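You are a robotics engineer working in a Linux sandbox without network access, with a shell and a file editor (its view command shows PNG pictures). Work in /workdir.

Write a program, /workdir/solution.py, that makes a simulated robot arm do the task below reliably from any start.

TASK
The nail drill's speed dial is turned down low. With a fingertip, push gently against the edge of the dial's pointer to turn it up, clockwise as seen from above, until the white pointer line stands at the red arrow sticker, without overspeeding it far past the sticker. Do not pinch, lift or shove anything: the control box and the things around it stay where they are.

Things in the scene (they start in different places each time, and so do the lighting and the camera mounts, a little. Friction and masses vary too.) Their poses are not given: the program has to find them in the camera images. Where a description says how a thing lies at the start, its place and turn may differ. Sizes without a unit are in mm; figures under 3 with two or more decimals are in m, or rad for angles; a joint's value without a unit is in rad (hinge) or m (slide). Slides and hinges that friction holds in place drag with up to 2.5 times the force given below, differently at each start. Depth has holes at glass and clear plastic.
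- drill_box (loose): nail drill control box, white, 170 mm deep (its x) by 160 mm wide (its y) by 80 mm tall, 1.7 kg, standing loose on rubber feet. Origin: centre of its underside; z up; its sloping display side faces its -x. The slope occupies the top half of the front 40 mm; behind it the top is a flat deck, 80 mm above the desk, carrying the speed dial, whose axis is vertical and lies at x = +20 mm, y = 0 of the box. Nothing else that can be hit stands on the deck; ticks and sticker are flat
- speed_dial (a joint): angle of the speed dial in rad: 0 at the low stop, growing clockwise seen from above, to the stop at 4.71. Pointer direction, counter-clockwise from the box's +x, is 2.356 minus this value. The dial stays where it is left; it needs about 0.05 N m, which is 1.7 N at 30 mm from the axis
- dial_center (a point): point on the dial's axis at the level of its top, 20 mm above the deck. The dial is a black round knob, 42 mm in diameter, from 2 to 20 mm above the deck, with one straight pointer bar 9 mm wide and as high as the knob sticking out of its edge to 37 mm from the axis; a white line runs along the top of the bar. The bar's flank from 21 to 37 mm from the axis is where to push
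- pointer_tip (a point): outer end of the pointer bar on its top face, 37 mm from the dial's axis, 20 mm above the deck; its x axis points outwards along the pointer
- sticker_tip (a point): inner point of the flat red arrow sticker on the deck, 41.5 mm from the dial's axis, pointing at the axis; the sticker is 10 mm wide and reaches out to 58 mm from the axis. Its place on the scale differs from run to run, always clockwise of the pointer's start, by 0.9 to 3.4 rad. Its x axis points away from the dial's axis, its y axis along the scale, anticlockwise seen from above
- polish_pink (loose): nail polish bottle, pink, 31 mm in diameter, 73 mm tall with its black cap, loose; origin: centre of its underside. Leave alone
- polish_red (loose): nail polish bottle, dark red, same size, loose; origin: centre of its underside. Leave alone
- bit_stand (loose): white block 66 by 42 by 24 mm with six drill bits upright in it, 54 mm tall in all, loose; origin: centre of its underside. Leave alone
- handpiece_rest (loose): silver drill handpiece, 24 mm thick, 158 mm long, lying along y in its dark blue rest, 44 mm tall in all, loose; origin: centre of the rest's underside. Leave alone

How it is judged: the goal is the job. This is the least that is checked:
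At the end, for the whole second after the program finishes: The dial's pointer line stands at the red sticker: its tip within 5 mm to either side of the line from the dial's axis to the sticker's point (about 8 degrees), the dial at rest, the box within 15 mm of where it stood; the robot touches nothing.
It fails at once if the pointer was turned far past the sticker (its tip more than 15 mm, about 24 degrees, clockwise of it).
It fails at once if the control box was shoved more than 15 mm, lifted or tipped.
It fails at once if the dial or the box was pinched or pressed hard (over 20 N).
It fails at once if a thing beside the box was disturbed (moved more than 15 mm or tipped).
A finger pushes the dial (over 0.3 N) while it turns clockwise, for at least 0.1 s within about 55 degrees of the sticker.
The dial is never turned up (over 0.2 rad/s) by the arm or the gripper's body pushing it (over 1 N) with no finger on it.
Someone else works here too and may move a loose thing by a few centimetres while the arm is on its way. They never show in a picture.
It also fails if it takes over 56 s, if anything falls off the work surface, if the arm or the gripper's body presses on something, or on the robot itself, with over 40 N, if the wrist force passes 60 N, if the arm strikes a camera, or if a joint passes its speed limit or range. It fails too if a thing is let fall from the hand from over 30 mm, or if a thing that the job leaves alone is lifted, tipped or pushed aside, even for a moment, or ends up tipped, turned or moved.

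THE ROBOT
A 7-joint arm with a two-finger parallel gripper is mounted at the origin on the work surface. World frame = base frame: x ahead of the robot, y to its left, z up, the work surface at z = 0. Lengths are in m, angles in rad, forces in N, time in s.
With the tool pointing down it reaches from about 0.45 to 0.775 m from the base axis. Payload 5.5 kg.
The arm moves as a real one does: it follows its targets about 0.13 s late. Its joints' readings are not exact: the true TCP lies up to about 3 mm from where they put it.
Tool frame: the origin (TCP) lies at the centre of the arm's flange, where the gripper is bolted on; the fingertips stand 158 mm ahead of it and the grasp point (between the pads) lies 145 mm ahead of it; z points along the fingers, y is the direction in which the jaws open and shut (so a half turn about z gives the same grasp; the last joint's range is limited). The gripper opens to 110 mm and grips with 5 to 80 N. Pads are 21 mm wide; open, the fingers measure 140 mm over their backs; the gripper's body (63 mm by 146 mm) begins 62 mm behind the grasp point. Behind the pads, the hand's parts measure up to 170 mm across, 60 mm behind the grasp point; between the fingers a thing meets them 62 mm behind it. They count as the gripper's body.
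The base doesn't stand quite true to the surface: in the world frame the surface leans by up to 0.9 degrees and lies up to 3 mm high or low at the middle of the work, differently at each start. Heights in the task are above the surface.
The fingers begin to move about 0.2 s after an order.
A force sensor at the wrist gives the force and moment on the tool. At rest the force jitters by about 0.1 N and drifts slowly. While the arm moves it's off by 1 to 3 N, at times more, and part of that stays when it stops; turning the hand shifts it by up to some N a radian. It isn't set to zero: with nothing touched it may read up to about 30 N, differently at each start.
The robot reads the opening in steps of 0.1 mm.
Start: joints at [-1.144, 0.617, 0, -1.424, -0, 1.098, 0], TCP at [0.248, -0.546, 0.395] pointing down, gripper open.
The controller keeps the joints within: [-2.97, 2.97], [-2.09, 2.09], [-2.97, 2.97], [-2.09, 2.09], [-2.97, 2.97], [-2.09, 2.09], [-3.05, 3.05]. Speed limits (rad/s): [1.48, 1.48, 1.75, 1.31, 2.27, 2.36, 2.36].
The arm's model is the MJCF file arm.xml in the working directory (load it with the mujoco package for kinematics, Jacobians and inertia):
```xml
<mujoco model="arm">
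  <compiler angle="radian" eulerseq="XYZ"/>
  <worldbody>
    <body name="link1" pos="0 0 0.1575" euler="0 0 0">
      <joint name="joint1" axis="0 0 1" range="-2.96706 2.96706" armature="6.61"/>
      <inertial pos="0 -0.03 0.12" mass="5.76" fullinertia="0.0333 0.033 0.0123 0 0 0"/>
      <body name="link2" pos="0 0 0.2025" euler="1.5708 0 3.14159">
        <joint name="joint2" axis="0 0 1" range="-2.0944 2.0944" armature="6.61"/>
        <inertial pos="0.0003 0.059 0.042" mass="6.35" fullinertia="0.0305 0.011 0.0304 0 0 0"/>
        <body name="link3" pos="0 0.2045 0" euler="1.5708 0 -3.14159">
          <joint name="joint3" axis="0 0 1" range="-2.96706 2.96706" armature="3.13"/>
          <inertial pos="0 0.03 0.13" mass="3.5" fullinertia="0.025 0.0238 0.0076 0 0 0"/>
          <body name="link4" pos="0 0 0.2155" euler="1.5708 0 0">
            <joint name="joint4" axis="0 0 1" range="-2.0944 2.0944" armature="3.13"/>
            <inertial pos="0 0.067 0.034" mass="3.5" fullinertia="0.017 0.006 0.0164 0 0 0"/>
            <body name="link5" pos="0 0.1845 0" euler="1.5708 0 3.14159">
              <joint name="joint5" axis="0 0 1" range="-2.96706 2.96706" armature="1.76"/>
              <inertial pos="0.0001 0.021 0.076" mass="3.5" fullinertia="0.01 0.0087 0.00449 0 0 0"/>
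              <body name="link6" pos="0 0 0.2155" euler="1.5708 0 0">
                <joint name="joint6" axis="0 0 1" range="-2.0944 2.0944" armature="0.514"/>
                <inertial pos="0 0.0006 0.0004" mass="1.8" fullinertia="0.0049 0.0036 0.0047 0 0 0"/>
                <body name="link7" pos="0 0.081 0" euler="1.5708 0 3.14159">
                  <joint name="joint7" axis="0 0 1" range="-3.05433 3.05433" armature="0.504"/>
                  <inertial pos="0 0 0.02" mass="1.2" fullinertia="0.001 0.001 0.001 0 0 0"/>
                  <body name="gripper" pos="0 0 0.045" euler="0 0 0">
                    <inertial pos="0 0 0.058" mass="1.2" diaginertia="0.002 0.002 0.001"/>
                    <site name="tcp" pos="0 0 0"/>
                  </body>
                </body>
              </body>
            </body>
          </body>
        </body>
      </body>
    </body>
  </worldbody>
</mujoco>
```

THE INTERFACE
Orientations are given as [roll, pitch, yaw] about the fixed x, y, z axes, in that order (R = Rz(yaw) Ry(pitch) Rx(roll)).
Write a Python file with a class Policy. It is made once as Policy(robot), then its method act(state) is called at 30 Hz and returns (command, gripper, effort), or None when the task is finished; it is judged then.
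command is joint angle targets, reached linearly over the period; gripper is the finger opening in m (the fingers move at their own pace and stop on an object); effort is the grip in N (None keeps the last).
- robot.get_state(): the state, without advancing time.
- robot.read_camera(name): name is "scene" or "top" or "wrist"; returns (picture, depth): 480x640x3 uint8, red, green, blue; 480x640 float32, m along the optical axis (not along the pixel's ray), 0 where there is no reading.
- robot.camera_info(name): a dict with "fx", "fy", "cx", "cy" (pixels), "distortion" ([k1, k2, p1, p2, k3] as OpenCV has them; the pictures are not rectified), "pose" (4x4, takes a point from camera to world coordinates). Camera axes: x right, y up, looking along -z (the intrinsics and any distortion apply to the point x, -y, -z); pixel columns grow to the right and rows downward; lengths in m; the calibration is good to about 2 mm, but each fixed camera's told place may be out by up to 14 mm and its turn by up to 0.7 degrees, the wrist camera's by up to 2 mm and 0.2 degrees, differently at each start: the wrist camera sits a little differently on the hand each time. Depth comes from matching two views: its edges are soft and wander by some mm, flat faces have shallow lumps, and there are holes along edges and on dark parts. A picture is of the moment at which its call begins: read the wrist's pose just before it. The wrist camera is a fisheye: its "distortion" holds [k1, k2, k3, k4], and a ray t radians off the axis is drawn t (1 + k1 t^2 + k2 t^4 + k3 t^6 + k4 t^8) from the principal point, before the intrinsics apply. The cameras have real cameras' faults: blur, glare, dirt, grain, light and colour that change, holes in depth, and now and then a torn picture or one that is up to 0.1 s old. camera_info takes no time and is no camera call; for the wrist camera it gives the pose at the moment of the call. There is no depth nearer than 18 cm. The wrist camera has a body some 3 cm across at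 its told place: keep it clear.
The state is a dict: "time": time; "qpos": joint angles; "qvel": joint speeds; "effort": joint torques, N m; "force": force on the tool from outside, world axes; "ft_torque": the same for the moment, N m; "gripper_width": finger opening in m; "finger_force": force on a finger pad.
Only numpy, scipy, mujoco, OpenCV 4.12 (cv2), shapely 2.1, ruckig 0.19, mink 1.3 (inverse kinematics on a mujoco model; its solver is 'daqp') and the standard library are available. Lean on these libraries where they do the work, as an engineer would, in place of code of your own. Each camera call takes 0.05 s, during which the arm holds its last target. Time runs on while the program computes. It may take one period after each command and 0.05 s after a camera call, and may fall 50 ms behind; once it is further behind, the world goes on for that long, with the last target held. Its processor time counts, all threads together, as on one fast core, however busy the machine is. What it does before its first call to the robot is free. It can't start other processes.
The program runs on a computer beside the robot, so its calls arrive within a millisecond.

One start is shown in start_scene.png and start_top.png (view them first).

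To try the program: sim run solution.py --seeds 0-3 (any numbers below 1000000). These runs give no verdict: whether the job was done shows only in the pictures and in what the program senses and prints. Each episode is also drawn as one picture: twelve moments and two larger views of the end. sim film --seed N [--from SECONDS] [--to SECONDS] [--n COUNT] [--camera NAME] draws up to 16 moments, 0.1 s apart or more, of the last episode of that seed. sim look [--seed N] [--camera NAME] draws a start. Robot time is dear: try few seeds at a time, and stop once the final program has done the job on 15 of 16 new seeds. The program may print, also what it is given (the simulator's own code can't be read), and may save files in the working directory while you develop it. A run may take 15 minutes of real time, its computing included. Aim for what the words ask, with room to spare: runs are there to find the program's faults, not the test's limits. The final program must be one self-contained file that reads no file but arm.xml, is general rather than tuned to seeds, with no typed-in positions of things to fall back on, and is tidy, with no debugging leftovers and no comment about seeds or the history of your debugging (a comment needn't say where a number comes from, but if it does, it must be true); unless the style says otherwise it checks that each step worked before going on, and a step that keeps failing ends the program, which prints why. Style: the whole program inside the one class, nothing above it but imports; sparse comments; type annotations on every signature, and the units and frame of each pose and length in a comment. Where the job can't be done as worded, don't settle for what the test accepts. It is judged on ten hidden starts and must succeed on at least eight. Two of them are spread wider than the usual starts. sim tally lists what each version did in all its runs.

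View /workdir/start_scene.png

View /workdir/start_top.png

```bash
cd /workdir; ls -la; sim --help; sim run --help; sim look --help; sim film --help; nproc; python -V
```

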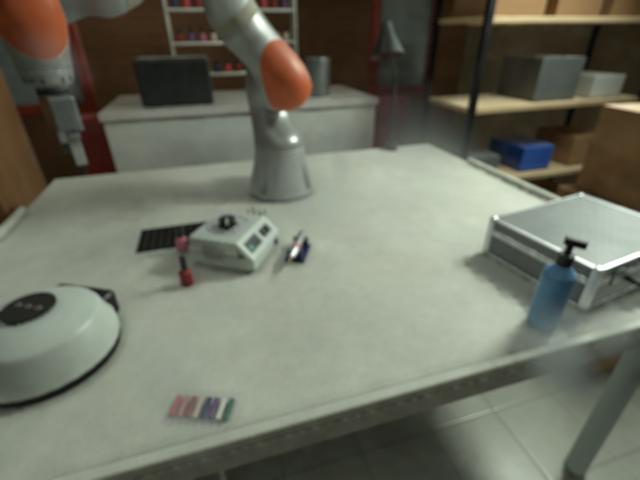

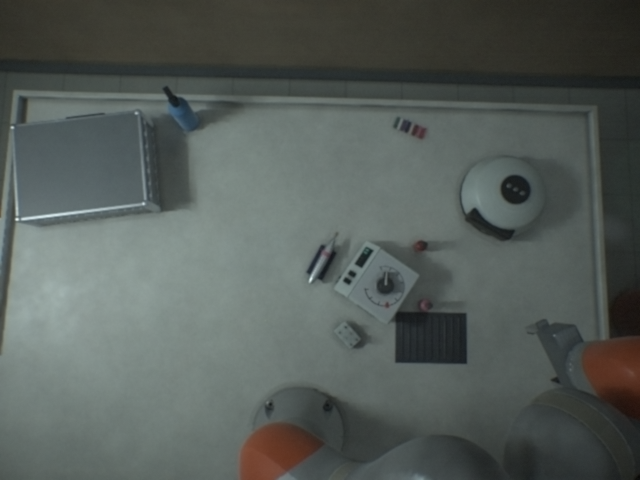

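```text
total 628
drwxr-xr-x  3 agent agent   4096 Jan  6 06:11 .
drwxr-xr-x 23 root  root    4096 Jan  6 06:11 ..
-rw-r--r--  1 agent agent   2236 Jan  1  1970 arm.xml
drwxr-xr-x  2 agent agent   4096 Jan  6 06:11 pics
-rw-r--r--  1 agent agent 348107 Jan  1  1970 start_scene.png
-rw-r--r--  1 agent agent 275823 Jan  1  1970 start_top.png
usage: sim [-h] {run,look,film,tally} ...

positional arguments:
  {run,look,film,tally}

options:
  -h, --help            show this help message and exit
usage: sim run [-h] [--seeds SEEDS] [--film] program

positional arguments:
  program

options:
  -h, --help     show this help message and exit
  --seeds SEEDS
  --film
usage: sim look [-h] [--seed SEED] [--camera CAMERA]

options:
  -h, --help       show this help message and exit
  --seed SEED
  --camera CAMERA
usage: sim film [-h] [--seed SEED] [--from START] [--to STOP] [--n N]
                [--camera CAMERA]

options:
  -h, --help       show this help message and exit
  --seed SEED
  --from START
  --to STOP
  --n N
  --camera CAMERA
4
Python 3.13.15
```

```bash
cd /workdir; sim look --seed 1 --camera top; sim look --seed 2 --camera top;sim look --seed 3 --camera top; sim look --seed 1 --camera wrist; ls pics; sim tally
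```

```text
picture: /workdir/pics/look_1.png
picture: /workdir/pics/look_2.png
picture: /workdir/pics/look_3.png
picture: /workdir/pics/look_4.png
look_1.png
look_2.png
look_3.png
look_4.png
no runs yet
```

View /workdir/pics/look_1.png

View /workdir/pics/look_2.png

View /workdir/pics/look_3.png

View /workdir/pics/look_4.png

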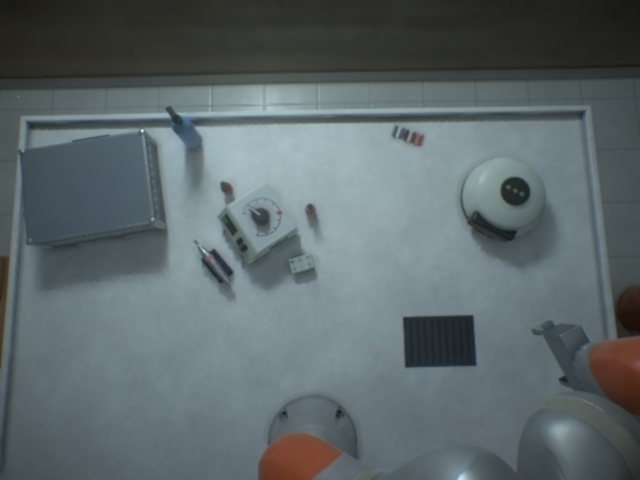

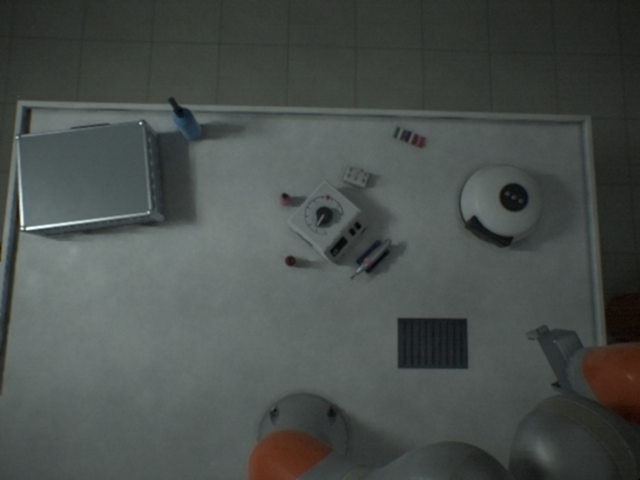

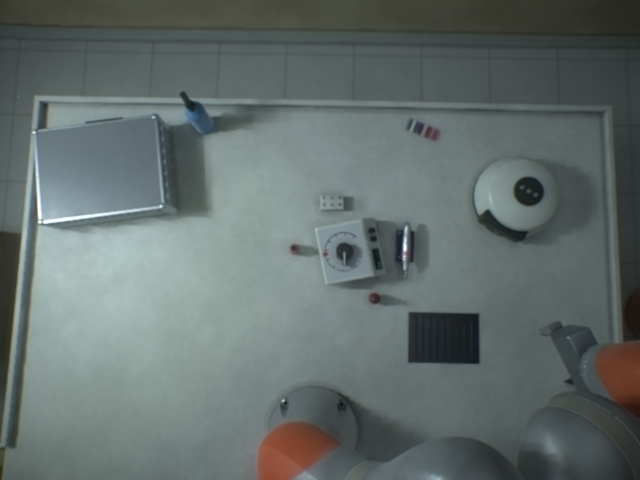

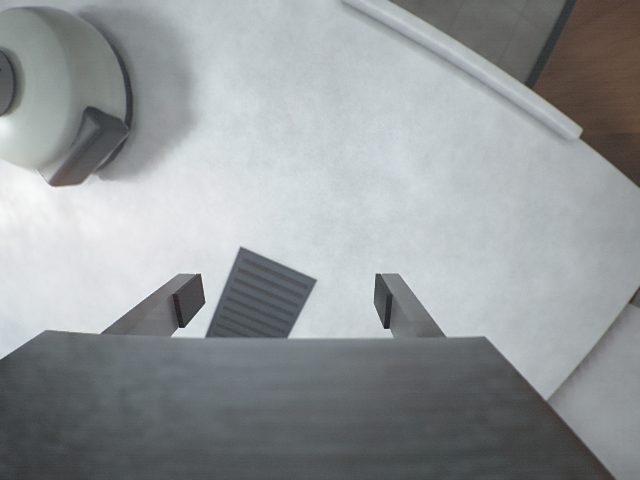

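```bash
cd /workdir; mkdir -p dev; cat > dev/probe.py <<'E'
import numpy as np, pickle, os, time
class Policy:
    def __init__(s, robot):
        s.r=robot; s.n=0; s.d={}
    def act(s, st):
        if s.n==0:
            s.q=np.array(st['qpos']); print(st)
            for c in ['top','scene','wrist']:
                i=s.r.camera_info(c); s.d[c]=(i,)+tuple(s.r.read_camera(c)); print(c,i)
            s.d['st']=st
        s.n+=1
        if s.n>45:
            i=s.r.camera_info('wrist'); s.d['closed']=(i,)+tuple(s.r.read_camera('wrist')); print(st)
            pickle.dump(s.d,open('/workdir/dev/probe_%d.pkl'%len([f for f in os.listdir('/workdir/dev') if f.startswith('probe_')]),'wb'))
            return None
        return s.q,0.0,20
E
sim run dev/probe.py --seeds 0-1; ls dev pics
```

```text
seed 0: ran (3.0 s)
  peaks (forces smoothed over 0.04 s; joint_speed as a share of its limit): {'wrist_N': 0.04, 'joint_speed': 0.0}
  printed:
    {'time': 0.0, 'qpos': array([-1.14400143e+00,  6.17299341e-01,  2.72774590e-06, -1.42439906e+00,
           -1.11366921e-07,  1.09829456e+00,  2.77511547e-06]), 'qvel': array([-0.00164   , -0.00063831, -0.00132363, -0.00013778,  0.00089978,
            0.00257196,  0.0001897 ]), 'effort': array([-2.05498687e-01, -6.01220268e+01, -6.14186101e-01,  2.48570235e+01,
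           -6.61976422e-01, -3.87666040e-02,  2.48989715e-02]), 'force': array([  3.36995318,   6.38508756, -10.68915495]), 'ft_torque': array([ 0.23353286, -0.2192801 , -0.05970743]), 'finger_force': 0.0, 'gripper_width': 0.11043300000000002}
    top {'fx': 436.02666666666664, 'fy': 436.02666666666664, 'cx': 319.5, 'cy': 239.5, 'distortion': array([-0.05,  0.06,  0.  ,  0.  ,  0.  ]), 'pose': array([[-0.01301969,  0.99225007, -0.123573  ,  0.40344856],
           [-0.99989072, -0.01378512, -0.00534118, -0.04360306],
           [-0.00700325,  0.12348995,  0.99232111,  1.22348121],
           [ 0.        ,  0.        ,  0.        ,  1.        ]])}
    scene {'fx': 367.67999999999995, 'fy': 367.67999999999995, 'cx': 319.5, 'cy': 239.5, 'distortion': array([0., 0., 0., 0., 0.]), 'pose': array([[ 0.27397464, -0.49502318,  0.82455439,  1.24960609],
           [ 0.96158876,  0.12594936, -0.24389304, -0.23738295],
           [ 0.01688061,  0.85970274,  0.51051566,  0.53790948],
           [ 0.        ,  0.        ,  0.        ,  1.        ]])}
    wrist {'fx': 237.05, 'fy': 237.6, 'cx': 319.5, 'cy': 239.5, 'distortion': array([0.3497, 0.0012, 0.    , 0.    ]), 'pose': array([[-9.10222274e-01,  3.97807228e-01,  1.15086149e-01,
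             2.61107140e-01],
           [-4.14119857e-01, -8.74101609e-01, -2.53872255e-01,
            -6.20302256e-01],
           [-3.95229541e-04, -2.78739641e-01,  9.60366626e-01,
             3.74832421e-01],
           [ 0.00000000e+00,  0.00000000e+00,  0.00000000e+00,
             1.00000000e+00]])}
    {'time': 1.65, 'qpos': array([-1.14400048e+00,  6.17300453e-01,  2.66590557e-06, -1.42439860e+00,
           -6.23315828e-07,  1.09829642e+00,  3.61800618e-06]), 'qvel': array([-0.00077608,  0.00031553, -0.00071578,  0.00127852, -0.00078234,
            0.00110578, -0.00034196]), 'effort': array([-1.94911074e-01, -6.01283372e+01, -6.43437071e-01,  2.49071729e+01,
           -6.60643648e-01, -4.82316888e-02,  1.46749093e-02]), 'force': array([  3.39955468,   6.59947305, -10.6456566 ]), 'ft_torque': array([ 0.24012068, -0.22633694, -0.0559763 ]), 'finger_force': 0.0, 'gripper_width': 0.000393}
seed 1: ran (3.0 s)
  peaks (forces smoothed over 0.04 s; joint_speed as a share of its limit): {'wrist_N': 0.03, 'joint_speed': 0.0}
  printed:
    {'time': 0.0, 'qpos': array([-1.14399972e+00,  6.17300946e-01,  2.78787798e-07, -1.42440081e+00,
            3.73733453e-07,  1.09829899e+00, -6.45328735e-07]), 'qvel': array([-0.00131149,  0.00017196,  0.00170026,  0.00163942,  0.00132294,
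            0.00183921,  0.00057185]), 'effort': array([ 6.98494857e-01, -6.02031429e+01, -1.65371542e-01,  2.48360906e+01,
           -5.91888650e-01, -1.75788604e-02,  2.45450870e-02]), 'force': array([ 0.92543834, -6.15265826, -2.75811225]), 'ft_torque': array([-0.07309151, -0.02170278,  0.00320936]), 'finger_force': 0.0, 'gripper_width': 0.11043300000000002}
    top {'fx': 436.02666666666664, 'fy': 436.02666666666664, 'cx': 319.5, 'cy': 239.5, 'distortion': array([-0.05,  0.06,  0.  ,  0.  ,  0.  ]), 'pose': array([[-0.01984545,  0.99241796, -0.12129616,  0.39109327],
           [-0.9997742 , -0.02062002, -0.00513384, -0.01877895],
           [-0.00759604,  0.12116689,  0.99260308,  1.23731972],
           [ 0.        ,  0.        ,  0.        ,  1.        ]])}
    scene {'fx': 367.67999999999995, 'fy': 367.67999999999995, 'cx': 319.5, 'cy': 239.5, 'distortion': array([0., 0., 0., 0., 0.]), 'pose': array([[ 0.30422845, -0.45330171,  0.83783209,  1.26175019],
           [ 0.95256914,  0.13778884, -0.27134162, -0.2515624 ],
           [ 0.00755571,  0.88064283,  0.47372051,  0.48217441],
           [ 0.        ,  0.        ,  0.        ,  1.        ]])}
    wrist {'fx': 237.05, 'fy': 237.6, 'cx': 319.5, 'cy': 239.5, 'distortion': array([0.3497, 0.0012, 0.    , 0.    ]), 'pose': array([[-9.10222180e-01,  3.97807442e-01,  1.15086153e-01,
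             2.61107719e-01],
           [-4.14120064e-01, -8.74101518e-01, -2.53872229e-01,
            -6.20302066e-01],
           [-3.95281030e-04, -2.78739619e-01,  9.60366632e-01,
             3.74831984e-01],
           [ 0.00000000e+00,  0.00000000e+00,  0.00000000e+00,
             1.00000000e+00]])}
    {'time': 1.65, 'qpos': array([-1.14399961e+00,  6.17299900e-01, -2.74366185e-07, -1.42440063e+00,
            2.40565092e-06,  1.09829920e+00,  1.81752560e-07]), 'qvel': array([ 1.61303639e-04, -2.03272814e-04,  1.50087528e-03,  4.60398711e-04,
           -5.05336690e-05,  5.11707569e-04, -1.49675927e-05]), 'effort': array([ 7.30051874e-01, -6.02115016e+01, -1.95255706e-01,  2.47870331e+01,
           -6.10157920e-01, -2.99531493e-02,  3.61724735e-03]), 'force': array([ 0.90159819, -6.0521286 , -2.65193363]), 'ft_torque': array([-0.06944554, -0.02131867,  0.00976631]), 'finger_force': 0.0, 'gripper_width': 0.000393}
seed 0 drawn, picture: /workdir/pics/film_2_0.png
seed 1 drawn, picture: /workdir/pics/film_2_1.png
2 run
dev:
probe.py
probe_0.pkl
probe_1.pkl

pics:
film_2_0.png
film_2_1.png
look_1.png
look_2.png
look_3.png
look_4.png
```

```bash
cd /workdir; cat > dev/v1.py <<'E'
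import numpy as np,pickle,cv2,mujoco
np.set_printoptions(precision=4,suppress=True)
out=[]
for k in range(2):
    d=pickle.load(open(f'dev/probe_{k}.pkl','rb'))
    i,im,dep=d['top']
    uv=np.stack(np.meshgrid(np.arange(640.),np.arange(480.)),-1).reshape(-1,1,2)
    K=np.array([[i['fx'],0,i['cx']],[0,i['fy'],i['cy']],[0,0,1]])
    n=cv2.undistortPoints(uv,K,i['distortion']).reshape(480,640,2)
    P=np.dstack([n[...,0],-n[...,1],-np.ones((480,640))])*dep[...,None]
    W=P@i['pose'][:3,:3].T+i['pose'][:3,3]
    h=cv2.applyColorMap(np.clip((W[...,2]+.02)/.14*255,0,255).astype(np.uint8),cv2.COLORMAP_JET);h[dep==0]=0
    out.append(np.hstack([im[...,::-1],h,d['closed'][1][...,::-1]]))
cv2.imwrite('dev/o.png',np.vstack(out))
m=mujoco.MjModel.from_xml_path('arm.xml');D=mujoco.MjData(m);D.qpos[:]=d['st']['qpos'];mujoco.mj_kinematics(m,D)
T=np.eye(4);T[:3,:3]=D.site_xmat[0].reshape(3,3);T[:3,3]=D.site_xpos[0];print(T);print(np.linalg.inv(T)@d['wrist'][0]['pose'])
E
python dev/v1.py
```

View /workdir/dev/o.png

View /workdir/pics/film_2_0.png

```text
[[-0.414   0.9103  0.0007  0.2483]
 [ 0.9103  0.414  -0.0014 -0.546 ]
 [-0.0016  0.     -1.      0.395 ]
 [ 0.      0.      0.      1.    ]]
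[[-0.0002 -0.9599 -0.2803 -0.0729]
 [-1.      0.0003 -0.0003 -0.0191]
 [ 0.0004  0.2803 -0.9599  0.0203]
 [ 0.      0.      0.      1.    ]]
```

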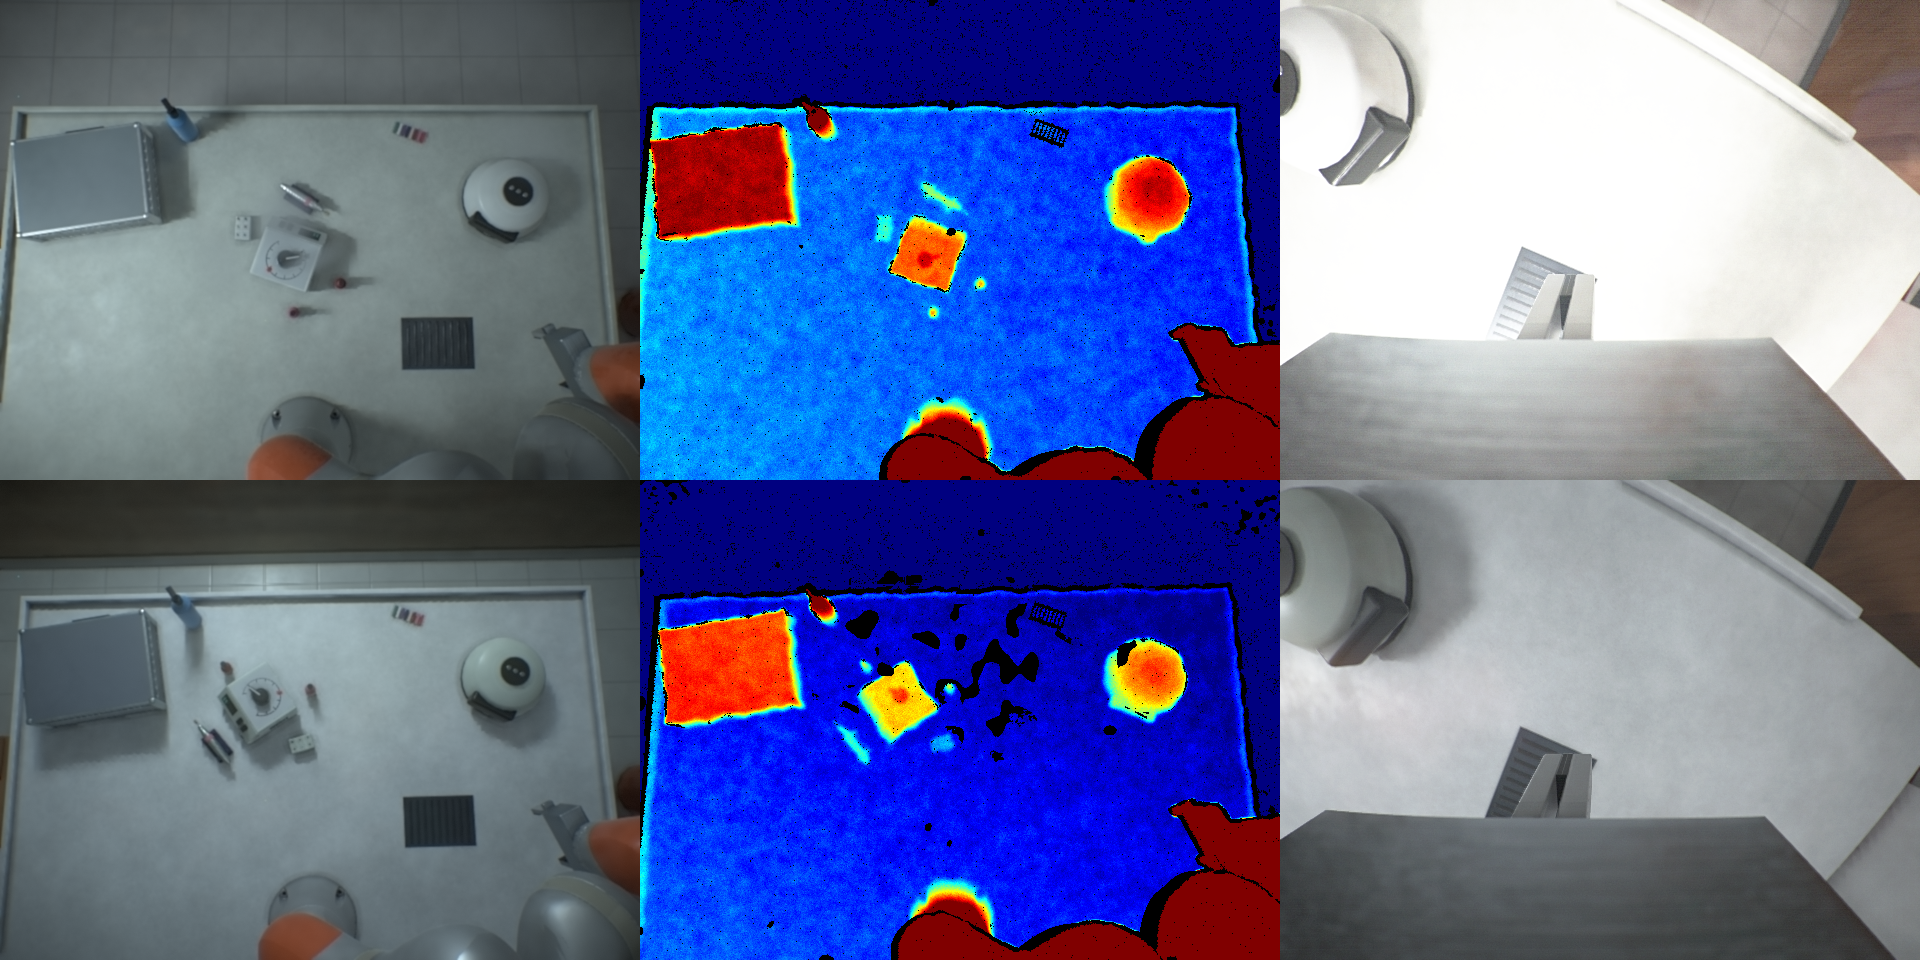

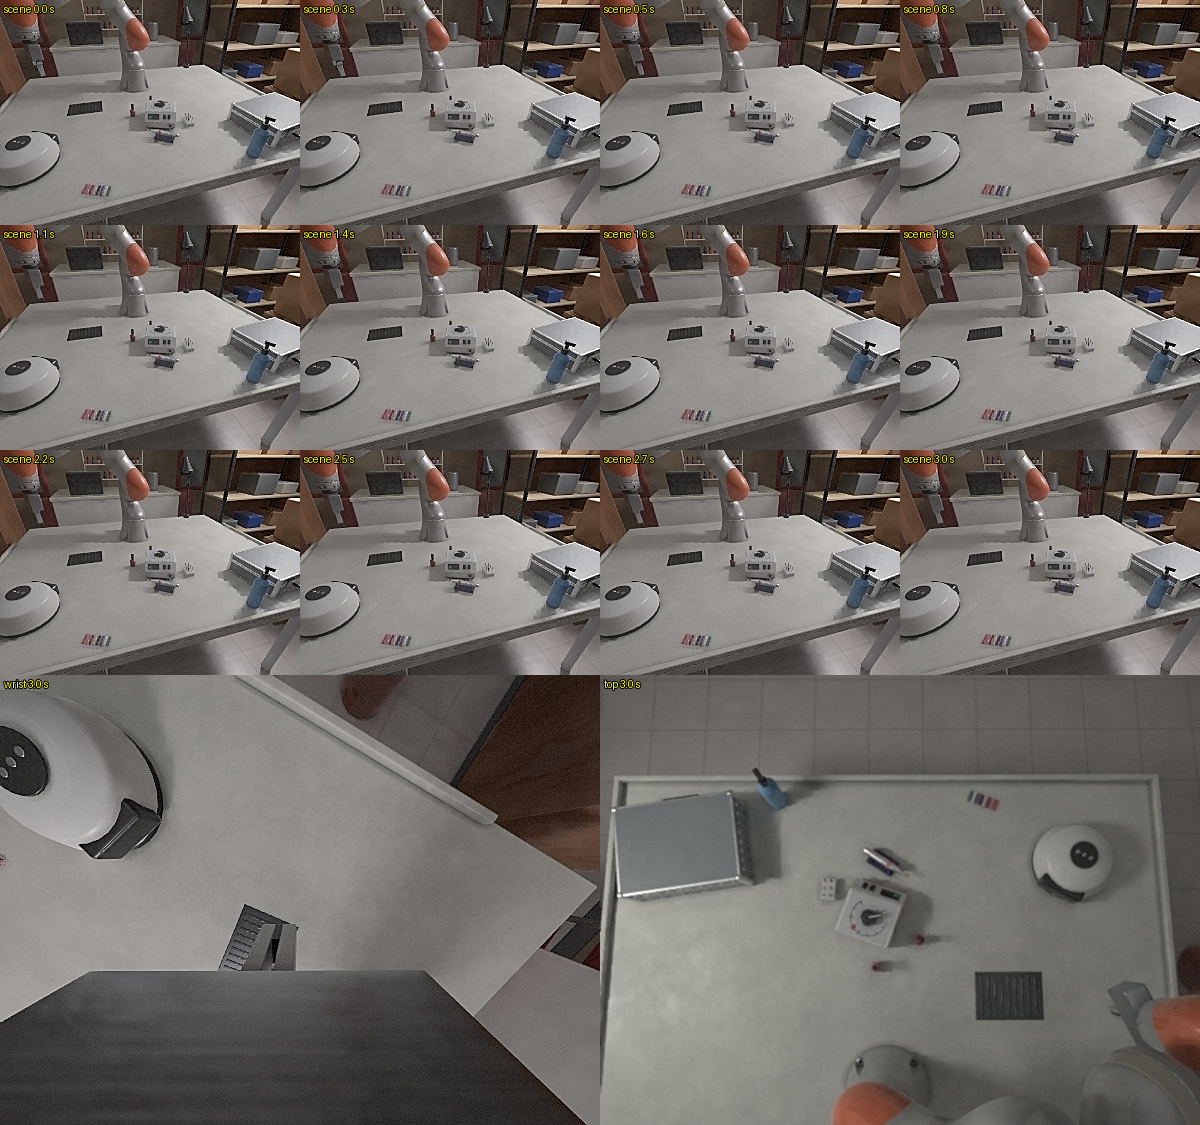

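```bash
cd /workdir; cat > dev/v2.py <<'E'
import numpy as np,pickle,cv2
d=pickle.load(open(f'dev/probe_1.pkl','rb'))
a=cv2.resize(d['closed'][1][255:345,225:335,::-1],None,fx=8,fy=8,interpolation=cv2.INTER_CUBIC)
b=cv2.resize(d['wrist'][1][255:345,355:465,::-1],None,fx=8,fy=8,interpolation=cv2.INTER_CUBIC)
cv2.imwrite('dev/o.png',np.hstack([a,b]))
E
python dev/v2.py
```

View /workdir/dev/o.png

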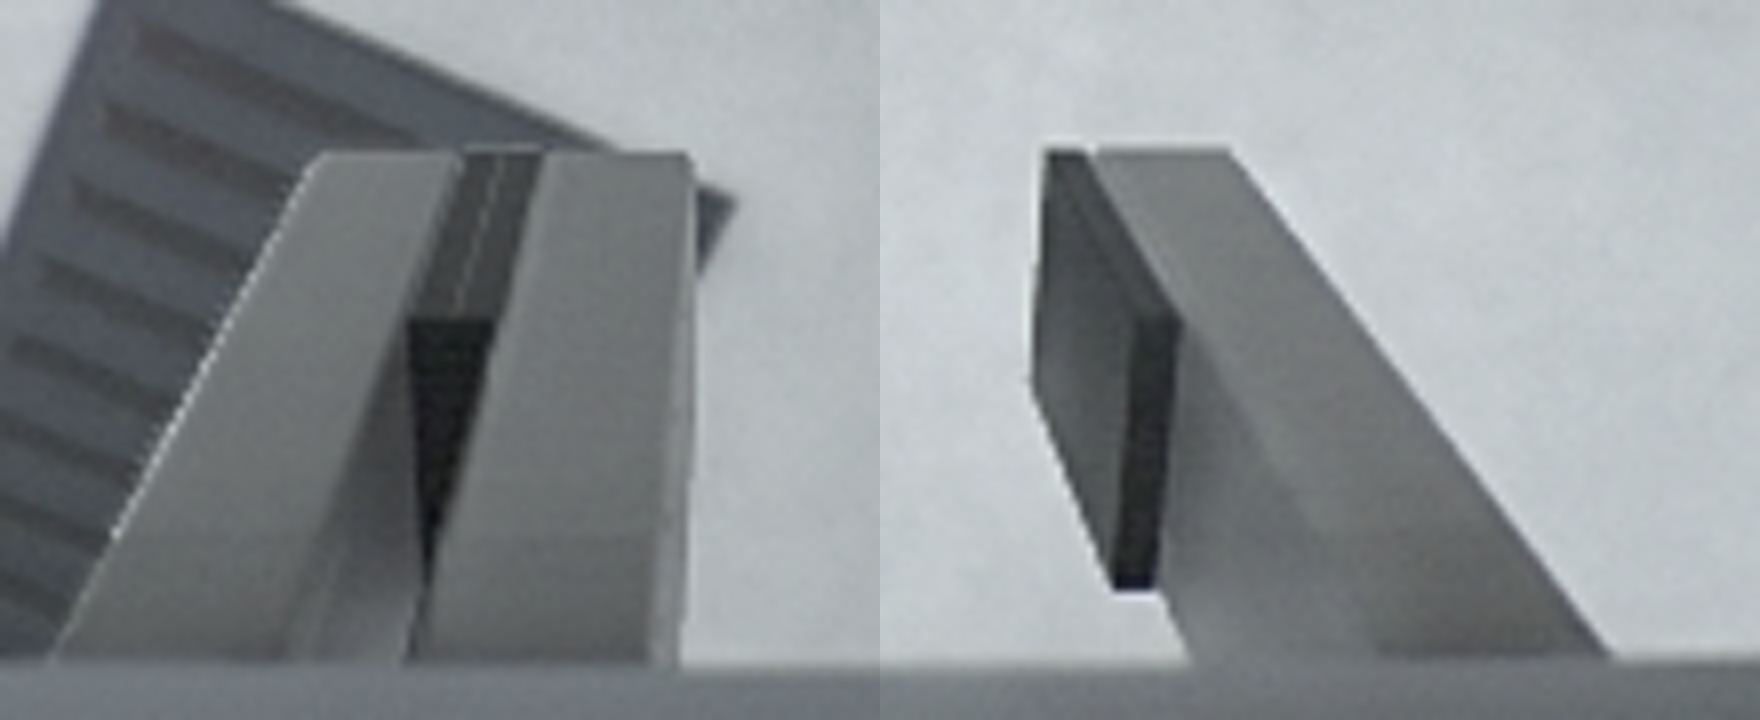

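```bash
cd /workdir; cat > dev/base.py <<'E'
import numpy as np, cv2, mujoco, mink, ruckig, pickle, os, time
from scipy.spatial.transform import Rotation
class Policy:
    def __init__(self, robot):
        self.robot=robot
        spec=mujoco.MjSpec.from_file('arm.xml'); spec.body('gripper').add_site(name='tip',pos=[0,0,.158])
        self.model=spec.compile(); self.model.jnt_range[:]+=[.05,-.05]
        self.arm=mink.Configuration(self.model)
        self.task=mink.FrameTask('tip','site',1.0,0.05)
        self.post=mink.PostureTask(self.model,[0,0,.3,0,0,0,0]); self.post.set_target(np.zeros(7))
        self.lim=[mink.ConfigurationLimit(self.model)]
        uv=np.stack(np.meshgrid(np.arange(640.),np.arange(480.)),-1).reshape(-1,1,2)
        self.uv=uv
        self.script=self.run(); self.log=[]
    def act(self,st):
        self.st=st
        try: next(self.script)
        except StopIteration: return None
        return self.q,0.0,20.
    def ik(self,p,yaw,seed,n=40):
        self.arm.update(seed)
        R=Rotation.from_euler('xyz',[np.pi,0,yaw]).as_matrix()
        self.task.set_target(mink.SE3.from_rotation_and_translation(mink.SO3.from_matrix(R),np.array(p,float)))
        for _ in range(n):
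            v=mink.solve_ik(self.arm,[self.task,self.post],1.,'daqp',damping=1e-4,limits=self.lim)
            self.arm.integrate_inplace(v,1.)
            if abs(v).max()<1e-5:break
        return self.arm.q
    def movej(self,q):
        inp=ruckig.InputParameter(7); inp.current_position=self.q; inp.target_position=q
        inp.max_velocity=[.9,.9,1,.8,1.3,1.3,1.7]; inp.max_acceleration=[1.5]*6+[3]; inp.max_jerk=[8]*7
        tr=ruckig.Trajectory(7); ruckig.Ruckig(7).calculate(inp,tr)
        for t in np.arange(1/30,tr.duration+1/30,1/30):
            self.q=np.array(tr.at_time(min(t,tr.duration))[0]); yield
        for _ in range(12): yield
    def find_box(self):
        i=self.robot.camera_info('top'); im,dep=self.robot.read_camera('top'); self.log.append(('top',i,im,dep,self.st))
        K=np.array([[i['fx'],0,i['cx']],[0,i['fy'],i['cy']],[0,0,1]])
        n=cv2.undistortPoints(self.uv,K,i['distortion']).reshape(480,640,2)
        W=(np.dstack([n[...,0],-n[...,1],-np.ones((480,640))])*dep[...,None])@i['pose'][:3,:3].T+i['pose'][:3,3]
        P=W[dep>0][::7]; P=P[abs(P[:,2])<.04]
        for tol in (.02,.01,.006):
            c=np.linalg.lstsq(np.c_[P[:,:2],np.ones(len(P))],P[:,2],rcond=None)[0]
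            P=P[abs(P[:,:2]@c[:2]+c[2]-P[:,2])<tol]
        h=W[...,2]-W[...,:2]@c[:2]-c[2]
        m=((h>.06)&(h<.115)&(dep>0)).astype(np.uint8)
        m=cv2.morphologyEx(m,cv2.MORPH_OPEN,np.ones((5,5)))
        N,lab=cv2.connectedComponents(m); best=[]
        for k in range(1,N):
            pts=W[lab==k][:,:2].astype(np.float32)
            ctr,size,_=cv2.minAreaRect(pts); e=abs(np.sort(size)-[.15,.16]).sum(); best.append((e,ctr,size))
        best.sort(); print(best[:3]); return np.array(best[0][1])
    def snap(self):
        i=self.robot.camera_info('wrist'); self.log.append(('wrist',i,*self.robot.read_camera('wrist'),self.st))
    def run(self):
        self.q=np.array(self.st['qpos'])
        c=self.find_box(); az=np.arctan2(c[1],c[0])
        for q7,z in ((0,.19),(1.6,.16),(1.6,.125),(2.9,.125)):
            yaw=az+np.pi-q7
            p=np.r_[c+.05*np.array([np.cos(yaw),np.sin(yaw)]),z]
            seed=self.q.copy(); seed[0]=az; seed[6]=q7
            q=self.ik(p,yaw,seed); print(q.round(2))
            yield from self.movej(q)
            self.snap(); print(self.st['time'],self.st['force'].round(1),abs(self.st['qpos']-self.q).max())
        pickle.dump(self.log,open('/workdir/dev/views_%d.pkl'%len([f for f in os.listdir('/workdir/dev') if f.startswith('views_')]),'wb'))
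E
sim run dev/base.py --seeds 0-3
```

```text
seed 0: ran (9.72 s)
  peaks (forces smoothed over 0.04 s; joint_speed as a share of its limit): {'wrist_N': 2.07, 'joint_speed': 0.71}
  printed:
    [(np.float64(0.007629627585411081), (0.5094366669654846, 0.04783783107995987), (0.1587267965078354, 0.15635642409324646)), (np.float64(0.11667195200920105), (0.6560623645782471, -0.5538886189460754), (0.20721083879470825, 0.2194611132144928)), (np.float64(0.18049663811922073), (0.09899156540632248, 0.016796588897705078), (0.025347255170345306, 0.10415610671043396))]
    [ 0.09  0.41 -0.   -1.91 -0.    0.83  0.  ]
    2.6167 [ -4.3   3.  -10.9] 3.103550231307872e-05
    [ 0.19  0.56 -0.   -1.76 -0.    0.82  1.7 ]
    5.0333 [  5.6   5.5 -10.8] 2.997593825115885e-05
    [ 0.19  0.62 -0.   -1.78 -0.    0.75  1.7 ]
    6.1833 [  5.8   5.6 -10.8] 2.055922109645003e-05
    [ 0.11  0.69 -0.   -1.63 -0.    0.82  2.92]
    8.3667 [  8.9  -2.5 -10.7] 2.9397398480401904e-05
seed 1: ran (9.82 s)
  peaks (forces smoothed over 0.04 s; joint_speed as a share of its limit): {'wrist_N': 2.17, 'joint_speed': 0.71}
  printed:
    [(np.float64(0.008029940128326418), (0.5948182940483093, 0.15514561533927917), (0.16132283210754395, 0.15670710802078247)), (np.float64(0.1067437732219696), (0.05373002588748932, 0.0050293877720832825), (0.18578636646270752, 0.06904259324073792)), (np.float64(0.11517650127410889), (0.6463453769683838, -0.53682941198349), (0.21484880149364471, 0.21032769978046417))]
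    [ 0.26  0.6  -0.   -1.58 -0.    0.95  0.  ]
    2.8167 [ 2.1  0.  -2.8] 2.0960212316067928e-05
    [ 0.34  0.75 -0.   -1.41 -0.    0.98  1.68]
    5.2 [ 0.2 -6.6 -2.7] 4.294415964412046e-05
    [ 0.34  0.8  -0.   -1.43 -0.    0.92  1.68]
    6.2833 [-0.1 -6.4 -2.9] 3.0083019753712748e-05
    [ 0.27  0.89 -0.   -1.25 -0.    1.    2.92]
    8.4667 [-5.5 -5.3 -2.6] 3.0478203830508477e-05
seed 2: ran (9.42 s)
  peaks (forces smoothed over 0.04 s; joint_speed as a share of its limit): {'wrist_N': 2.14, 'joint_speed': 0.71}
  printed:
    [(np.float64(0.007463219165802004), (0.6096922755241394, -0.0521499440073967), (0.15471231937408447, 0.16275089979171753)), (np.float64(0.106736501455307), (0.0771130919456482, -0.012906253337860107), (0.19719921052455902, 0.08046270906925201)), (np.float64(0.10814923286437989), (0.6628477573394775, -0.5594031810760498), (0.2119327336549759, 0.206216499209404))]
    [-0.09  0.6  -0.   -1.59 -0.    0.95  0.  ]
    2.4167 [-0.7 -0.7 -9.2] 2.924138003494725e-05
    [-0.    0.74 -0.   -1.42 -0.    0.97  1.68]
    4.8 [-0.7 -2.9 -8.8] 3.650824388712337e-05
    [-0.    0.79 -0.   -1.44 -0.    0.91  1.68]
    5.8833 [-0.8 -3.2 -9.1] 3.154424137552514e-05
    [-0.07  0.88 -0.   -1.26 -0.    1.    2.92]
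    8.0667 [-3.  -2.7 -9.3] 2.9006841655743187e-05
seed 3: ran (9.42 s)
  peaks (forces smoothed over 0.04 s; joint_speed as a share of its limit): {'wrist_N': 2.2, 'joint_speed': 0.71}
  printed:
    [(np.float64(0.0028667247295379727), (0.49351394176483154, -0.09259476512670517), (0.1585915982723236, 0.15145832300186157)), (np.float64(0.1110130125284195), (0.6541542410850525, -0.5643715858459473), (0.2020309716463089, 0.2189820408821106)), (np.float64(0.14367153257131576), (0.09510061144828796, -0.011136110872030258), (0.04242631793022156, 0.12390214949846268))]
    [-0.19  0.39 -0.   -1.93 -0.    0.82  0.  ]
    2.3167 [ 1.8  0.2 -0.1] 2.666321739708266e-05
    [-0.09  0.54 -0.   -1.79 -0.    0.81  1.7 ]
    4.7333 [ 2.9 -1.   0.4] 3.11938415928914e-05
    [-0.09  0.6  -0.   -1.8  -0.    0.73  1.7 ]
    5.8833 [ 3.7 -0.7  0.1] 2.123050458913145e-05
    [-0.16  0.68 -0.   -1.66 -0.    0.8   2.92]
    8.0667 [ 2.8 -2.3  0. ] 3.113178549218887e-05
seed 0 drawn, picture: /workdir/pics/film_6_0.png
seed 1 drawn, picture: /workdir/pics/film_6_1.png
seed 2 drawn, picture: /workdir/pics/film_6_2.png
seed 3 drawn, picture: /workdir/pics/film_6_3.png
4 run
```

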